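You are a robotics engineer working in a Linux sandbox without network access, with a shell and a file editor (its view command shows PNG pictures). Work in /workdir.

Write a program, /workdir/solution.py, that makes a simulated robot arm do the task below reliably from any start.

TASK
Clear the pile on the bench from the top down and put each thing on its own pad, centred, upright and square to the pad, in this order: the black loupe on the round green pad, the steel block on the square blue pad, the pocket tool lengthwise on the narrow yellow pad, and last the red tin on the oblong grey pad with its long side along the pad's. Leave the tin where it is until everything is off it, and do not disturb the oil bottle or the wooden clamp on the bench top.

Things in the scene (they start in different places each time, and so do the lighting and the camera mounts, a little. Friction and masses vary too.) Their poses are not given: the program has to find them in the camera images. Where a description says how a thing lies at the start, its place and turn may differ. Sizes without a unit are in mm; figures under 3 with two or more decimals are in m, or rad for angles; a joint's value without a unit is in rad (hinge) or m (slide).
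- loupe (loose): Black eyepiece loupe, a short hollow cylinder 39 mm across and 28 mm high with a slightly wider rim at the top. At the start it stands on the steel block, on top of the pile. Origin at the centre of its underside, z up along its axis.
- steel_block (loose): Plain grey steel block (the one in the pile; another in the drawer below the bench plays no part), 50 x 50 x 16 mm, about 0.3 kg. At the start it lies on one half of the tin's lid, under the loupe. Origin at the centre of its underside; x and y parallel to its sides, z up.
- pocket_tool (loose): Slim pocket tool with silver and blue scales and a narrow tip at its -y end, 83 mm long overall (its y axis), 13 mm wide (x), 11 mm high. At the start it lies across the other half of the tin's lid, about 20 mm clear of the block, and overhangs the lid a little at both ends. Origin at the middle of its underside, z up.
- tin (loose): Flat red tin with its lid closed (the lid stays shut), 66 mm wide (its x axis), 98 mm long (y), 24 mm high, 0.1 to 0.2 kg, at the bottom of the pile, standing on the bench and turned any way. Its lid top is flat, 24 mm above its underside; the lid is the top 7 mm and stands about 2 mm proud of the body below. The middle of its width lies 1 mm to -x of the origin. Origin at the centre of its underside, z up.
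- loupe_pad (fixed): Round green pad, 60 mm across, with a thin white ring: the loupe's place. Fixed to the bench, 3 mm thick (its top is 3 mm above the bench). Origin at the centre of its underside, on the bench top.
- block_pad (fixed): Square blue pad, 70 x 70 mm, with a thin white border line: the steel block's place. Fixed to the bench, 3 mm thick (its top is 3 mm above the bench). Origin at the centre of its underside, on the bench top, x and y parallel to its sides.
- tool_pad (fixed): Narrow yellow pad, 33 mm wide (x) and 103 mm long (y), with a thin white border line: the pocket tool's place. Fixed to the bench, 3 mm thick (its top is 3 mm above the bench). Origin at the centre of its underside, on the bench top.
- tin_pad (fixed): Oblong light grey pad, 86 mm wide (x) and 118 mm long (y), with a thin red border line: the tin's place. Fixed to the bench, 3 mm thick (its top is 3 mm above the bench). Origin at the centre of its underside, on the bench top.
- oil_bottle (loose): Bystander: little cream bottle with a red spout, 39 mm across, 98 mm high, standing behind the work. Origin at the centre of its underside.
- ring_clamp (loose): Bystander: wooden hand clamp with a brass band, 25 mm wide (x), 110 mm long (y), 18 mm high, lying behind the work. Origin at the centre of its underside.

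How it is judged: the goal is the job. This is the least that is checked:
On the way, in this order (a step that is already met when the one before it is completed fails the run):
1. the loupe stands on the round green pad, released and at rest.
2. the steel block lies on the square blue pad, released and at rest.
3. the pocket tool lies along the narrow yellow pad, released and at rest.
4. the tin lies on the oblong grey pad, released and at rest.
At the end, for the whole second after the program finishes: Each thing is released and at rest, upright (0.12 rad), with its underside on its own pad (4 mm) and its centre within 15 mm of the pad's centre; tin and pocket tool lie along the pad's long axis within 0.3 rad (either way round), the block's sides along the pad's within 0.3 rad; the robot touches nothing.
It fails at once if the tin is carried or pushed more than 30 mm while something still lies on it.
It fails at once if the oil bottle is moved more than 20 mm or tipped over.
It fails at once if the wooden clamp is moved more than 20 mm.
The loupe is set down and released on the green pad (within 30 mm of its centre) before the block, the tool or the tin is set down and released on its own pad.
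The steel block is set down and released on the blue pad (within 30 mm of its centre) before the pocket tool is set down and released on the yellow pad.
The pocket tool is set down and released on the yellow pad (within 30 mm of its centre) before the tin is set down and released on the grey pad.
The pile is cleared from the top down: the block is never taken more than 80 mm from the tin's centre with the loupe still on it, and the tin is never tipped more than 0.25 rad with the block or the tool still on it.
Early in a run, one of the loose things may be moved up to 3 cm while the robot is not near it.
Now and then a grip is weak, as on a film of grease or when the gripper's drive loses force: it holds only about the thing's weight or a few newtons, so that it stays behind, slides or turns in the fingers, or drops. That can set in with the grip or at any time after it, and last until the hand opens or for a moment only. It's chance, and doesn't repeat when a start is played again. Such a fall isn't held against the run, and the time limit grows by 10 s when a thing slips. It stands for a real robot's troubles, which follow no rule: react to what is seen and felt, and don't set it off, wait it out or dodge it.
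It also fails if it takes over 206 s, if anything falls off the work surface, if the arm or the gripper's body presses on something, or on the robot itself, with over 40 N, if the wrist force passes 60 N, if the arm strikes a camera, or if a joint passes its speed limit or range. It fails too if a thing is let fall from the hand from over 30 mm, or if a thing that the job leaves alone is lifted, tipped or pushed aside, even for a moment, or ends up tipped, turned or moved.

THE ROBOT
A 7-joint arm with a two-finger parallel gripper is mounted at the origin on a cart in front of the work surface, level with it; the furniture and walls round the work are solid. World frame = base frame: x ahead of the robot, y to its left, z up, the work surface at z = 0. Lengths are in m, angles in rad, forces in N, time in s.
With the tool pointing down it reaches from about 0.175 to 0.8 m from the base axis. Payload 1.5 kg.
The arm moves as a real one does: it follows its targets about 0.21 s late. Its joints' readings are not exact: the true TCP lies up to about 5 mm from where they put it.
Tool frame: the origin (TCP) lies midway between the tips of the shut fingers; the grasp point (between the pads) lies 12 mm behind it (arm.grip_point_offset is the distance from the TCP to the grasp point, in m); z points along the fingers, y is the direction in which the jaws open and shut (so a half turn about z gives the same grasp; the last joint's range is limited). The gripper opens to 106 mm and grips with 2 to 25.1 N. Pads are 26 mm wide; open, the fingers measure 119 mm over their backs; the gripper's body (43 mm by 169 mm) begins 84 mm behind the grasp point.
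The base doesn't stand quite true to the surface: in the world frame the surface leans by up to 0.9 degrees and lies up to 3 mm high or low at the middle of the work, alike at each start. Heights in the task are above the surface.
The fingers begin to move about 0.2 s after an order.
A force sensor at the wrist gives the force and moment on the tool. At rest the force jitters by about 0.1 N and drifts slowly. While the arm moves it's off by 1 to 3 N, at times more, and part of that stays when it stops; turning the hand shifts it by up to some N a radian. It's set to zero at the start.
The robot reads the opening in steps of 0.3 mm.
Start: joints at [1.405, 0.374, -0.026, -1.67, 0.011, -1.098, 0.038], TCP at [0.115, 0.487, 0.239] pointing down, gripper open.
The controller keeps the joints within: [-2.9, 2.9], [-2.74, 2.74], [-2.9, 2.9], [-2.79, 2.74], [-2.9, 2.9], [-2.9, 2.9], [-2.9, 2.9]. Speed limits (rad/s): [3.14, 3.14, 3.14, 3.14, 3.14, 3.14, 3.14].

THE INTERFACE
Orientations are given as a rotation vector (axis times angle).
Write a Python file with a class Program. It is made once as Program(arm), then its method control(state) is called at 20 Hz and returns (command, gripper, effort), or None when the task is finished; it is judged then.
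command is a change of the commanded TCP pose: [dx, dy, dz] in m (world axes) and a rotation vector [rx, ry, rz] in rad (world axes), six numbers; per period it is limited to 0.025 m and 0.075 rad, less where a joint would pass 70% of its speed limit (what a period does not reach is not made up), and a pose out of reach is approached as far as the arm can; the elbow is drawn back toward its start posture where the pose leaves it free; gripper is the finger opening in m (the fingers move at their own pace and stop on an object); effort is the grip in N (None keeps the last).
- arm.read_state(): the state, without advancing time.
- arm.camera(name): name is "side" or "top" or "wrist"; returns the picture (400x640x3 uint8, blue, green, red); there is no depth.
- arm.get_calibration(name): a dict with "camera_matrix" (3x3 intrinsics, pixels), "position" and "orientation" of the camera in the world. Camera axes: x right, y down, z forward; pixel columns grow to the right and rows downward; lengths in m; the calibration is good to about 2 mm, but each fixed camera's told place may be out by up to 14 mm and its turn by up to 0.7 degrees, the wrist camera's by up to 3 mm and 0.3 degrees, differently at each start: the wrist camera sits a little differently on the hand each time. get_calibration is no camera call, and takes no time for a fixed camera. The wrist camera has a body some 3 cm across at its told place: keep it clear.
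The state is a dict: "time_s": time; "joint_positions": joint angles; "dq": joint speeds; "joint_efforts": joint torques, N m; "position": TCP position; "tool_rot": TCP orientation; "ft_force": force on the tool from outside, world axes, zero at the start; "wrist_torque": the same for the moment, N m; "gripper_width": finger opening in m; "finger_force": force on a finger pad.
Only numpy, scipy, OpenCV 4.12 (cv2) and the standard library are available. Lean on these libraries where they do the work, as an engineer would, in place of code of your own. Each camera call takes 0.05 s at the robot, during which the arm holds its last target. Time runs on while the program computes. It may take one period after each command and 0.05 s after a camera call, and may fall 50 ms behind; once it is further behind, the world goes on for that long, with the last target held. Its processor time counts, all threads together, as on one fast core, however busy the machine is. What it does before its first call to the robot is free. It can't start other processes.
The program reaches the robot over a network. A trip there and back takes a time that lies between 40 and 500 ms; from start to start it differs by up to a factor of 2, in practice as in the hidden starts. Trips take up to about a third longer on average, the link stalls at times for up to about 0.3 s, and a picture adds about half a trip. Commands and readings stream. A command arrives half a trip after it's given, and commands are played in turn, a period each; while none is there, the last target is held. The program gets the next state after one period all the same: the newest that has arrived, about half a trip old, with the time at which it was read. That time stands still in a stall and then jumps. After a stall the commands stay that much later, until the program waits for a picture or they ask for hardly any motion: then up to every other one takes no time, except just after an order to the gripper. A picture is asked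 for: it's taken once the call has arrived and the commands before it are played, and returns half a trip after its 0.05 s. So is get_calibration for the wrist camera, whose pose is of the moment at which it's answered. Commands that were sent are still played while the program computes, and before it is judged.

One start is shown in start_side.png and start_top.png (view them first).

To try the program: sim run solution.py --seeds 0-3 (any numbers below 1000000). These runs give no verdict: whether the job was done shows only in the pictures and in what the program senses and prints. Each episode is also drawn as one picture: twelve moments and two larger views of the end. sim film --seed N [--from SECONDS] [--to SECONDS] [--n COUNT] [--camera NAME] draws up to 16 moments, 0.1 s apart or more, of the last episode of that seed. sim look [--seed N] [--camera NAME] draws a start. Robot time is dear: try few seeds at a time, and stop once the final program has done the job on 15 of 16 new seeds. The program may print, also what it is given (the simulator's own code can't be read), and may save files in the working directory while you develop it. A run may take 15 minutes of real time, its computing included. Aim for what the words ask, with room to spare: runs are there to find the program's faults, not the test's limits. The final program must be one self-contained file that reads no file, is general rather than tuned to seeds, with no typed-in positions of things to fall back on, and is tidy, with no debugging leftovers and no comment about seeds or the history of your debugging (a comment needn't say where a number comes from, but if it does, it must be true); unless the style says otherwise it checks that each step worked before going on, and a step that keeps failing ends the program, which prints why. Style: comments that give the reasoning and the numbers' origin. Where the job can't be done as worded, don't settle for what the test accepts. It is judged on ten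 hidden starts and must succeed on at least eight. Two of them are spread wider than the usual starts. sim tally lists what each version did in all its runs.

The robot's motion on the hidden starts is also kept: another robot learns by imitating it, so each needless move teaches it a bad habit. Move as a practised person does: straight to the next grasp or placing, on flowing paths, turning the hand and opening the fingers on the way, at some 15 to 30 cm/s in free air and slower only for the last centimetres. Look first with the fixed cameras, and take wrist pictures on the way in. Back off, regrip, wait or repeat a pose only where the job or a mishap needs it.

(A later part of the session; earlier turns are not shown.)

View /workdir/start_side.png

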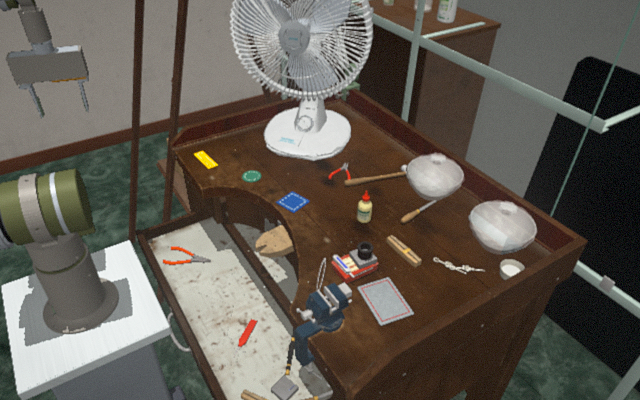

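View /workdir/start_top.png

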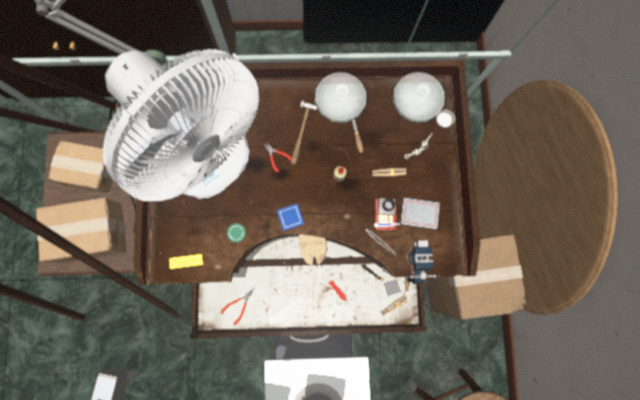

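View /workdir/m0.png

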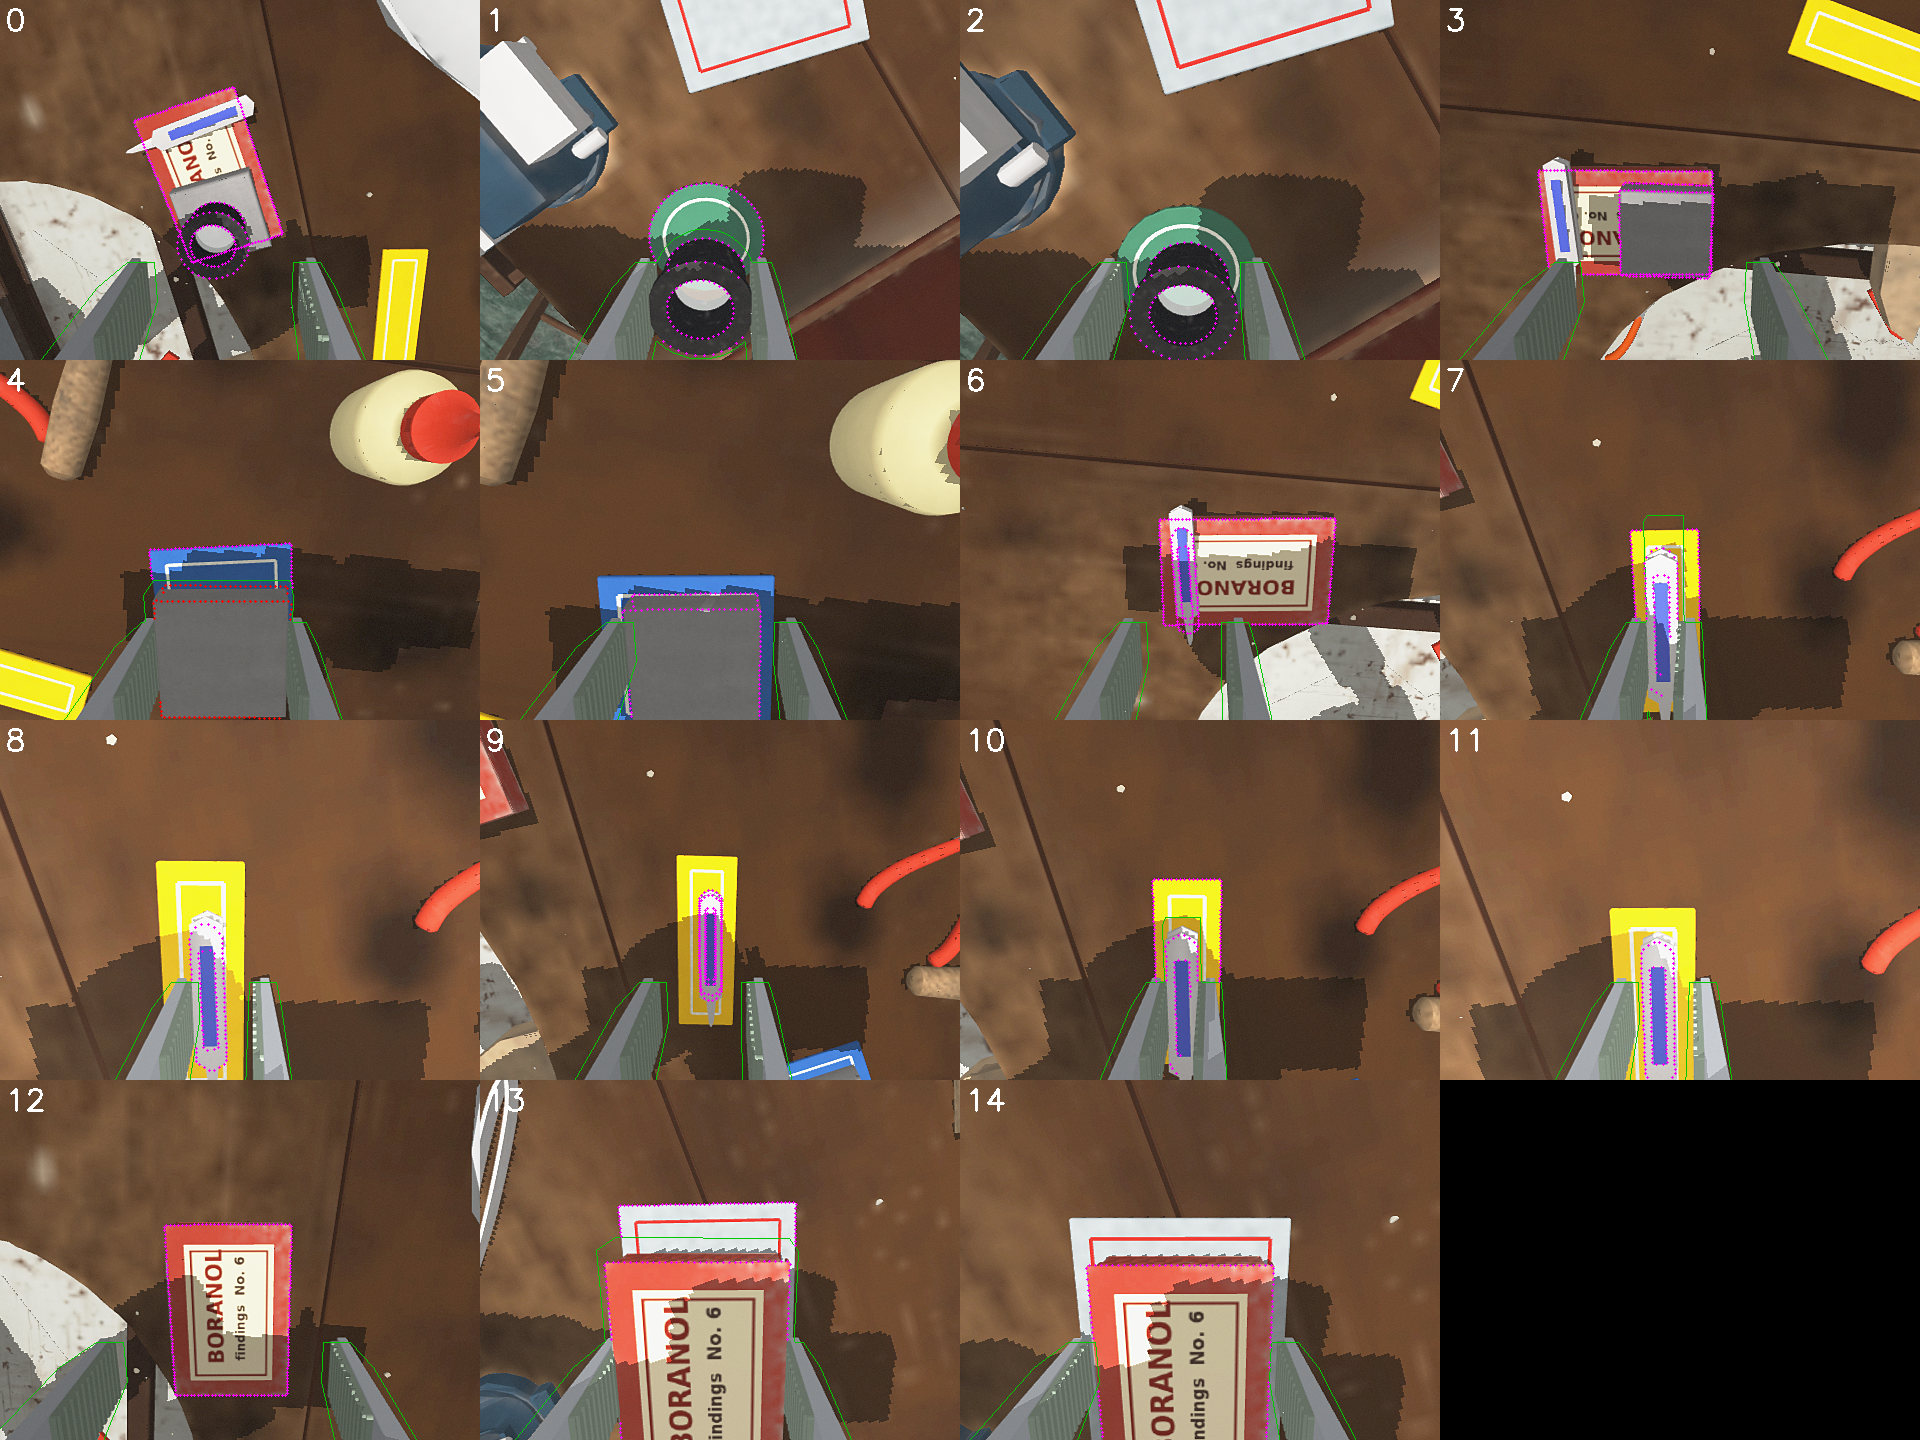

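```bash
cd /workdir; cat > tr.py <<'E'
import pickle,sys,numpy as np,glob
np.set_printoptions(precision=4,suppress=True,linewidth=200,floatmode='fixed')
f=sorted(glob.glob(f'd/run_*{sys.argv[1]}*'))[-1]
L=pickle.load(open(f,'rb')); a=list(map(float,sys.argv[2:]))
for t0,t1 in zip(a[::2],a[1::2]):
    print()
    for s in L['states'][::2]:
        if t0<=s['time_s']<=t1: print(f"{s['time_s']:.2f}",s['target'][:3],s['position'],np.round(s['ft_force'],1).tolist(),f"w {s['gripper_width']:.4f} ({s['open']:.3f}) ff {s['finger_force']:.1f}")
E
python3 tr.py '' 3.7 6.3 9.9 12.6 23 25.5 44.8 49.6 56.5 58.3
cat > z.py <<'E'
import pickle,sys,cv2,numpy as np,glob
L=pickle.load(open(sorted(glob.glob(f'd/run_*{sys.argv[1]}*'))[-1],'rb'))
t=[]
for i in sys.argv[2:]:
    v=L['views'][int(i)];o=cv2.resize(v['im'][130:400,200:420],None,fx=3,fy=3,interpolation=cv2.INTER_CUBIC)
    for n,s,px,_ in v['fits']:
        for u in px: cv2.circle(o,(int((u[0]-200)*3+1.5),int((u[1]-130)*3+1.5)),1,(255,0,255),-1)
    t.append(o)
while len(t)%3: t.append(0*t[0])
cv2.imwrite('m1.png',np.vstack([np.hstack(t[i:i+3]) for i in range(0,len(t),3)]))
E
python3 z.py '' 2 3 4 5 10 11
```

View /workdir/m1.png

```text

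3.83 [0.5560 0.2183 0.1239] [0.5561 0.2182 0.1241] [0.0, -0.0, -0.1] w 0.0610 (0.059) ff 0.0
3.97 [0.5554 0.2181 0.1217] [0.5565 0.2179 0.1240] [-0.2, 0.0, -0.2] w 0.0610 (0.059) ff 0.0
4.05 [0.5534 0.2175 0.1145] [0.5567 0.2177 0.1240] [-0.1, 0.1, -0.1] w 0.0610 (0.059) ff 0.0
4.15 [0.5503 0.2165 0.1022] [0.5567 0.2176 0.1239] [-0.2, 0.1, -0.1] w 0.0610 (0.059) ff 0.0
4.26 [0.5472 0.2155 0.0878] [0.5568 0.2176 0.1239] [-0.0, -0.0, -0.1] w 0.0610 (0.059) ff 0.0
4.38 [0.5456 0.2150 0.0735] [0.5572 0.2176 0.1238] [-0.6, 0.4, -0.0] w 0.0595 (0.059) ff 0.0
4.44 [0.5451 0.2148 0.0615] [0.5577 0.2178 0.1227] [0.2, 0.1, 0.3] w 0.0592 (0.059) ff 0.0
4.56 [0.5451 0.2148 0.0537] [0.5555 0.2166 0.1153] [0.5, 1.1, -0.4] w 0.0589 (0.059) ff 0.0
4.65 [0.5451 0.2148 0.0499] [0.5530 0.2155 0.1056] [0.7, -0.3, -0.2] w 0.0589 (0.059) ff 0.0
4.74 [0.5451 0.2148 0.0484] [0.5501 0.2156 0.0938] [0.2, -0.7, 0.6] w 0.0589 (0.059) ff 0.0
4.83 [0.5451 0.2148 0.0481] [0.5482 0.2151 0.0826] [0.2, 0.0, -0.9] w 0.0589 (0.059) ff 0.0
4.97 [0.5451 0.2148 0.0480] [0.5465 0.2140 0.0658] [0.3, 0.0, 0.2] w 0.0589 (0.000) ff 0.0
5.05 [0.5451 0.2148 0.0480] [0.5463 0.2136 0.0588] [-0.0, -0.5, -0.5] w 0.0589 (0.000) ff 0.0
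5.17 [0.5451 0.2148 0.0480] [0.5458 0.2146 0.0527] [-0.6, -0.8, -1.0] w 0.0589 (0.000) ff 0.0
5.26 [0.5451 0.2148 0.0480] [0.5459 0.2147 0.0504] [0.0, -0.3, -0.0] w 0.0589 (0.000) ff 0.0
5.36 [0.5451 0.2148 0.0480] [0.5461 0.2143 0.0492] [-0.1, 0.1, 0.0] w 0.0589 (0.000) ff 0.0
5.47 [0.5451 0.2148 0.0480] [0.5461 0.2143 0.0486] [-0.2, 0.0, -0.0] w 0.0580 (0.000) ff 0.0
5.53 [0.5451 0.2148 0.0480] [0.5461 0.2142 0.0484] [0.0, -0.0, -0.0] w 0.0485 (0.000) ff 0.0
5.67 [0.5451 0.2148 0.0480] [0.5461 0.2142 0.0483] [-0.3, 0.1, 1.1] w 0.0376 (0.000) ff 12.0
5.77 [0.5451 0.2148 0.0488] [0.5461 0.2141 0.0483] [-0.5, 0.1, 2.0] w 0.0376 (0.000) ff 12.0
5.86 [0.5450 0.2139 0.0530] [0.5461 0.2141 0.0482] [-0.8, 0.2, 3.2] w 0.0376 (0.000) ff 12.0
5.97 [0.5449 0.2078 0.0596] [0.5461 0.2141 0.0482] [-1.0, 0.2, 4.6] w 0.0376 (0.000) ff 12.0
6.07 [0.5451 0.1924 0.0646] [0.5461 0.2141 0.0482] [-1.3, 0.3, 5.7] w 0.0376 (0.000) ff 12.0
6.12 [0.5464 0.1699 0.0658] [0.5461 0.2141 0.0482] [-1.4, 0.3, 6.0] w 0.0376 (0.000) ff 12.0
6.26 [0.5495 0.1453 0.0655] [0.5461 0.2141 0.0483] [0.1, 0.2, -0.3] w 0.0376 (0.000) ff 12.0

9.93 [ 0.4874 -0.4172  0.0507] [ 0.4873 -0.4174  0.0508] [0.0, 0.0, -0.6] w 0.0376 (0.000) ff 12.0
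10.03 [ 0.4873 -0.4171  0.0484] [ 0.4872 -0.4175  0.0508] [0.3, 0.1, -0.6] w 0.0376 (0.000) ff 12.0
10.13 [ 0.4869 -0.4166  0.0410] [ 0.4870 -0.4176  0.0508] [0.3, -0.1, -0.7] w 0.0376 (0.000) ff 12.0
10.23 [ 0.4864 -0.4160  0.0295] [ 0.4870 -0.4177  0.0509] [0.1, -0.0, -0.4] w 0.0376 (0.000) ff 12.0
10.35 [ 0.4862 -0.4158  0.0193] [ 0.4870 -0.4178  0.0508] [0.3, -0.3, -0.5] w 0.0376 (0.000) ff 12.0
10.45 [ 0.4862 -0.4157  0.0133] [ 0.4871 -0.4179  0.0505] [0.1, 0.2, -0.6] w 0.0376 (0.000) ff 12.0
10.53 [ 0.4862 -0.4157  0.0106] [ 0.4874 -0.4183  0.0490] [0.6, -0.4, 0.5] w 0.0376 (0.000) ff 12.0
10.65 [ 0.4862 -0.4157  0.0097] [ 0.4868 -0.4175  0.0404] [0.7, -0.9, 0.5] w 0.0376 (0.000) ff 12.0
10.75 [ 0.4862 -0.4157  0.0096] [ 0.4860 -0.4166  0.0301] [0.1, -1.2, 0.4] w 0.0376 (0.000) ff 12.0
10.85 [ 0.4862 -0.4157  0.0096] [ 0.4855 -0.4161  0.0213] [-0.3, -0.9, -1.3] w 0.0376 (0.000) ff 12.0
10.92 [ 0.4862 -0.4157  0.0096] [ 0.4855 -0.4161  0.0171] [0.8, -0.5, -0.8] w 0.0376 (0.000) ff 12.0
11.05 [ 0.4862 -0.4157  0.0096] [ 0.4856 -0.4163  0.0125] [0.6, 1.0, 6.4] w 0.0376 (0.000) ff 12.0
11.13 [ 0.4862 -0.4157  0.0096] [ 0.4860 -0.4167  0.0125] [-0.7, 1.2, 5.3] w 0.0376 (0.051) ff 12.0
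11.21 [ 0.4862 -0.4157  0.0096] [ 0.4860 -0.4168  0.0125] [-1.2, 2.0, 7.4] w 0.0376 (0.051) ff 12.0
11.34 [ 0.4862 -0.4157  0.0096] [ 0.4860 -0.4168  0.0125] [-1.5, 2.4, 8.8] w 0.0376 (0.051) ff 12.0
11.95 [ 0.4862 -0.4157  0.0098] [ 0.4857 -0.4165  0.0095] [0.8, -0.4, -0.0] w 0.0509 (0.051) ff 0.0
12.05 [ 0.4862 -0.4157  0.0121] [ 0.4855 -0.4161  0.0092] [0.1, 0.0, -0.3] w 0.0509 (0.051) ff 0.0
12.15 [ 0.4862 -0.4157  0.0196] [ 0.4856 -0.4163  0.0094] [0.4, -0.2, 0.0] w 0.0509 (0.051) ff 0.0
12.22 [ 0.4862 -0.4152  0.0328] [ 0.4855 -0.4161  0.0092] [0.2, -0.1, -0.1] w 0.0509 (0.051) ff 0.0
12.34 [ 0.4866 -0.4119  0.0506] [ 0.4855 -0.4163  0.0094] [0.3, 0.1, -0.0] w 0.0509 (0.072) ff 0.0
12.45 [ 0.4874 -0.4038  0.0718] [ 0.4853 -0.4159  0.0102] [-0.4, 0.1, 0.1] w 0.0509 (0.072) ff 0.0
12.53 [ 0.4888 -0.3898  0.0914] [ 0.4850 -0.4157  0.0129] [0.0, 1.1, 0.0] w 0.0509 (0.072) ff 0.0

23.02 [ 0.7060 -0.0171  0.0159] [ 0.7065 -0.0180  0.0221] [0.1, -0.2, -3.0] w 0.0497 (0.000) ff 22.0
23.11 [ 0.7060 -0.0171  0.0149] [ 0.7065 -0.0180  0.0212] [0.2, -0.3, -3.0] w 0.0497 (0.000) ff 22.0
23.21 [ 0.7060 -0.0171  0.0139] [ 0.7065 -0.0180  0.0202] [0.2, -0.2, -3.1] w 0.0497 (0.000) ff 22.0
23.32 [ 0.7060 -0.0171  0.0129] [ 0.7065 -0.0180  0.0191] [0.4, -0.3, -3.2] w 0.0497 (0.000) ff 22.0
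23.38 [ 0.7060 -0.0171  0.0119] [ 0.7065 -0.0180  0.0185] [0.4, -0.4, -3.0] w 0.0497 (0.000) ff 22.0
23.45 [ 0.7060 -0.0171  0.0109] [ 0.7065 -0.0180  0.0178] [0.2, -0.4, -3.0] w 0.0497 (0.000) ff 22.0
23.62 [ 0.7060 -0.0171  0.0099] [ 0.7065 -0.0180  0.0161] [0.6, -0.4, -3.1] w 0.0497 (0.000) ff 22.0
23.70 [ 0.7060 -0.0171  0.0089] [ 0.7065 -0.0180  0.0153] [-0.1, -0.4, -3.0] w 0.0497 (0.000) ff 22.0
23.79 [ 0.7060 -0.0171  0.0079] [ 0.7065 -0.0180  0.0144] [0.6, -0.2, -2.9] w 0.0497 (0.000) ff 22.0
23.90 [ 0.7060 -0.0171  0.0069] [ 0.7065 -0.0180  0.0133] [0.6, -0.3, -3.2] w 0.0497 (0.000) ff 22.0
24.00 [ 0.7060 -0.0171  0.0059] [ 0.7065 -0.0180  0.0123] [0.2, -0.5, -3.1] w 0.0497 (0.000) ff 22.0
24.06 [ 0.7060 -0.0171  0.0049] [ 0.7065 -0.0180  0.0117] [0.3, -0.2, -3.5] w 0.0497 (0.000) ff 22.0
24.06 [ 0.7060 -0.0171  0.0039] [ 0.7065 -0.0180  0.0117] [0.3, -0.2, -3.5] w 0.0497 (0.000) ff 22.0
24.32 [ 0.7060 -0.0171  0.0029] [ 0.7065 -0.0180  0.0091] [0.4, -0.5, -2.9] w 0.0497 (0.000) ff 22.0
24.42 [ 0.7060 -0.0171  0.0019] [ 0.7065 -0.0180  0.0081] [0.5, -0.6, -2.9] w 0.0497 (0.000) ff 22.0
24.51 [ 0.7060 -0.0171  0.0009] [ 0.7064 -0.0180  0.0073] [0.2, -0.8, -3.0] w 0.0497 (0.000) ff 22.0
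24.59 [ 0.7060 -0.0171 -0.0001] [ 0.7065 -0.0180  0.0066] [0.5, -0.3, -2.6] w 0.0497 (0.000) ff 22.0
24.72 [ 0.7060 -0.0171 -0.0011] [ 0.7065 -0.0180  0.0055] [-0.1, -0.5, -3.2] w 0.0497 (0.000) ff 22.0
24.77 [ 0.7060 -0.0171 -0.0020] [ 0.7065 -0.0180  0.0049] [0.0, -0.5, -3.1] w 0.0497 (0.000) ff 22.0
24.92 [ 0.7060 -0.0171 -0.0026] [ 0.7068 -0.0180  0.0044] [-0.3, -0.1, -0.0] w 0.0497 (0.000) ff 22.0
25.02 [ 0.7060 -0.0171 -0.0029] [ 0.7072 -0.0181  0.0044] [-1.1, -0.1, 4.0] w 0.0497 (0.000) ff 22.0
25.09 [ 0.7060 -0.0171 -0.0029] [ 0.7075 -0.0181  0.0044] [-1.7, 0.3, 6.8] w 0.0497 (0.000) ff 22.0
25.21 [ 0.7060 -0.0171 -0.0029] [ 0.7078 -0.0182  0.0044] [-2.4, 0.2, 10.9] w 0.0497 (0.062) ff 22.0
25.30 [ 0.7060 -0.0171 -0.0029] [ 0.7081 -0.0183  0.0044] [-3.1, 0.4, 13.3] w 0.0497 (0.062) ff 22.0
25.42 [ 0.7060 -0.0171 -0.0029] [ 0.7084 -0.0183  0.0043] [-3.6, 0.8, 16.0] w 0.0497 (0.062) ff 22.0

44.96 [0.6569 0.1134 0.0438] [0.6570 0.1134 0.0449] [-0.0, 0.0, -0.7] w 0.0127 (0.000) ff 15.0
45.04 [0.6567 0.1137 0.0392] [0.6571 0.1134 0.0450] [0.0, 0.0, -0.6] w 0.0127 (0.000) ff 15.0
45.13 [0.6564 0.1141 0.0293] [0.6571 0.1135 0.0450] [-0.1, -0.1, -0.6] w 0.0127 (0.000) ff 15.0
45.18 [0.6561 0.1145 0.0182] [0.6571 0.1134 0.0450] [-0.0, -0.0, -0.7] w 0.0127 (0.000) ff 15.0
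45.33 [0.6561 0.1146 0.0105] [0.6570 0.1135 0.0450] [0.0, 0.1, -0.8] w 0.0127 (0.000) ff 15.0
45.45 [0.6561 0.1146 0.0068] [0.6582 0.1140 0.0446] [-0.4, -0.5, -0.7] w 0.0127 (0.000) ff 15.0
45.52 [0.6561 0.1146 0.0053] [0.6589 0.1148 0.0415] [-0.0, -0.5, -0.2] w 0.0127 (0.000) ff 15.0
45.56 [0.6561 0.1146 0.0050] [0.6588 0.1150 0.0390] [-0.5, -1.2, -0.3] w 0.0127 (0.000) ff 15.0
45.68 [0.6561 0.1146 0.0050] [0.6569 0.1150 0.0265] [-0.6, -0.0, -0.9] w 0.0127 (0.000) ff 15.0
45.83 [0.6561 0.1146 0.0050] [0.6560 0.1152 0.0146] [-0.1, -0.1, -0.5] w 0.0127 (0.000) ff 15.0
45.93 [0.6561 0.1146 0.0050] [0.6561 0.1150 0.0100] [-0.5, 0.2, -0.9] w 0.0127 (0.000) ff 15.0
46.05 [0.6561 0.1146 0.0050] [0.6564 0.1149 0.0076] [0.1, -0.4, -0.9] w 0.0127 (0.000) ff 15.0
46.12 [0.6561 0.1146 0.0050] [0.6564 0.1148 0.0067] [-0.3, -0.0, -0.5] w 0.0127 (0.000) ff 15.0
46.25 [0.6561 0.1146 0.0050] [0.6564 0.1148 0.0061] [-0.0, 0.0, -0.5] w 0.0127 (0.000) ff 15.0
46.34 [0.6561 0.1146 0.0050] [0.6564 0.1148 0.0059] [-0.2, 0.1, -0.8] w 0.0127 (0.000) ff 15.0
46.45 [0.6561 0.1146 0.0050] [0.6563 0.1148 0.0057] [-0.1, 0.2, -0.6] w 0.0127 (0.000) ff 15.0
46.52 [0.6561 0.1146 0.0050] [0.6563 0.1148 0.0056] [-0.0, 0.1, -0.7] w 0.0127 (0.000) ff 15.0
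46.66 [0.6561 0.1146 0.0050] [0.6563 0.1148 0.0056] [-0.1, 0.1, -0.5] w 0.0127 (0.000) ff 15.0
46.75 [0.6561 0.1146 0.0050] [0.6563 0.1147 0.0055] [-0.1, 0.1, -0.5] w 0.0127 (0.000) ff 15.0
46.84 [0.6561 0.1146 0.0050] [0.6563 0.1147 0.0055] [-0.1, 0.1, -0.5] w 0.0127 (0.000) ff 15.0
46.94 [0.6561 0.1146 0.0050] [0.6563 0.1148 0.0055] [-0.1, 0.1, -0.6] w 0.0127 (0.000) ff 15.0
47.05 [0.6561 0.1146 0.0049] [0.6563 0.1147 0.0055] [-0.1, 0.0, -0.6] w 0.0127 (0.000) ff 15.0
47.14 [0.6561 0.1146 0.0044] [0.6563 0.1147 0.0055] [-0.1, 0.1, -0.5] w 0.0127 (0.000) ff 15.0
47.24 [0.6561 0.1146 0.0035] [0.6563 0.1147 0.0055] [-0.1, 0.1, -0.6] w 0.0127 (0.000) ff 15.0
47.33 [0.6561 0.1146 0.0025] [0.6563 0.1147 0.0055] [-0.1, 0.1, -0.6] w 0.0127 (0.000) ff 15.0
47.39 [0.6561 0.1146 0.0015] [0.6563 0.1147 0.0055] [-0.1, 0.0, -0.4] w 0.0127 (0.000) ff 15.0
47.53 [0.6561 0.1146 0.0005] [0.6563 0.1147 0.0055] [-0.3, -0.1, 0.3] w 0.0127 (0.000) ff 15.0
47.62 [ 0.6561  0.1146 -0.0003] [0.6565 0.1147 0.0054] [-0.8, 0.1, 1.9] w 0.0127 (0.000) ff 15.0
47.73 [ 0.6561  0.1146 -0.0008] [0.6567 0.1146 0.0054] [-1.3, 0.3, 5.1] w 0.0127 (0.000) ff 15.0
47.81 [ 0.6561  0.1146 -0.0010] [0.6570 0.1146 0.0054] [-1.9, 0.1, 8.2] w 0.0127 (0.000) ff 15.0
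47.95 [ 0.6561  0.1146 -0.0010] [0.6574 0.1145 0.0053] [-2.7, 0.5, 12.3] w 0.0127 (0.000) ff 15.0
48.02 [ 0.6561  0.1146 -0.0010] [0.6576 0.1145 0.0053] [-3.3, 0.6, 14.5] w 0.0127 (0.025) ff 15.0
48.14 [ 0.6561  0.1146 -0.0010] [0.6578 0.1145 0.0053] [-4.0, 0.5, 16.7] w 0.0127 (0.025) ff 15.0
48.25 [ 0.6561  0.1146 -0.0010] [0.6580 0.1144 0.0053] [-4.4, 0.4, 18.2] w 0.0127 (0.025) ff 15.0
48.91 [ 0.6561  0.1146 -0.0008] [0.6597 0.1149 0.0021] [1.3, 0.3, 5.5] w 0.0249 (0.025) ff 2.5
48.99 [0.6561 0.1146 0.0015] [0.6597 0.1149 0.0020] [1.5, 0.3, 7.2] w 0.0249 (0.025) ff 3.7
49.10 [0.6561 0.1146 0.0090] [0.6597 0.1149 0.0020] [1.3, 0.6, 6.9] w 0.0249 (0.025) ff 3.5
49.13 [0.6555 0.1153 0.0214] [0.6597 0.1149 0.0020] [1.3, 0.6, 6.8] w 0.0249 (0.025) ff 3.3
49.28 [0.6512 0.1202 0.0341] [0.6597 0.1149 0.0020] [1.3, 0.6, 6.8] w 0.0249 (0.086) ff 3.3
49.38 [0.6405 0.1326 0.0438] [0.6597 0.1149 0.0021] [2.3, 0.6, 5.3] w 0.0249 (0.086) ff 2.6
49.47 [0.6244 0.1512 0.0508] [0.6562 0.1143 0.0026] [-0.5, -0.7, 0.1] w 0.0249 (0.086) ff 0.0
49.60 [0.6066 0.1718 0.0570] [0.6545 0.1144 0.0120] [-0.2, 2.1, 1.6] w 0.0249 (0.086) ff 0.0

56.57 [ 0.5836 -0.3116  0.0514] [ 0.5836 -0.3118  0.0515] [0.3, 0.0, -1.3] w 0.0639 (0.000) ff 20.0
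56.68 [ 0.5838 -0.3113  0.0491] [ 0.5835 -0.3122  0.0515] [0.2, 0.2, -1.4] w 0.0639 (0.000) ff 20.0
56.75 [ 0.5844 -0.3105  0.0417] [ 0.5835 -0.3123  0.0514] [0.2, -0.0, -1.2] w 0.0639 (0.000) ff 20.0
56.88 [ 0.5849 -0.3096  0.0304] [ 0.5834 -0.3125  0.0514] [-0.0, 0.2, -1.3] w 0.0639 (0.000) ff 20.0
56.97 [ 0.5852 -0.3092  0.0202] [ 0.5834 -0.3126  0.0514] [-0.1, 0.3, -1.2] w 0.0639 (0.000) ff 20.0
57.07 [ 0.5852 -0.3091  0.0143] [ 0.5836 -0.3127  0.0509] [-0.3, 0.5, -1.2] w 0.0639 (0.000) ff 20.0
57.16 [ 0.5852 -0.3091  0.0117] [ 0.5847 -0.3130  0.0491] [-0.1, 0.5, -0.8] w 0.0639 (0.000) ff 20.0
57.28 [ 0.5852 -0.3091  0.0108] [ 0.5851 -0.3121  0.0408] [0.8, -0.9, -0.6] w 0.0639 (0.000) ff 20.0
57.38 [ 0.5852 -0.3091  0.0107] [ 0.5847 -0.3108  0.0306] [-0.4, -1.0, -2.0] w 0.0639 (0.000) ff 20.0
57.48 [ 0.5852 -0.3091  0.0107] [ 0.5845 -0.3102  0.0219] [0.5, 0.0, -1.5] w 0.0639 (0.000) ff 20.0
57.58 [ 0.5852 -0.3091  0.0107] [ 0.5847 -0.3101  0.0163] [0.2, 0.1, -1.1] w 0.0639 (0.000) ff 20.0
57.70 [ 0.5852 -0.3091  0.0107] [ 0.5849 -0.3103  0.0131] [-0.7, 0.2, -1.6] w 0.0639 (0.000) ff 20.0
57.79 [ 0.5852 -0.3091  0.0107] [ 0.5854 -0.3106  0.0128] [-0.7, 0.6, 2.2] w 0.0639 (0.000) ff 20.0
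57.90 [ 0.5852 -0.3091  0.0107] [ 0.5855 -0.3107  0.0127] [-1.2, 1.2, 4.2] w 0.0639 (0.076) ff 20.0
57.98 [ 0.5852 -0.3091  0.0107] [ 0.5857 -0.3108  0.0127] [-1.1, 1.5, 5.9] w 0.0639 (0.076) ff 20.0
58.07 [ 0.5852 -0.3091  0.0107] [ 0.5857 -0.3109  0.0127] [-1.6, 1.7, 6.7] w 0.0639 (0.076) ff 20.0
```

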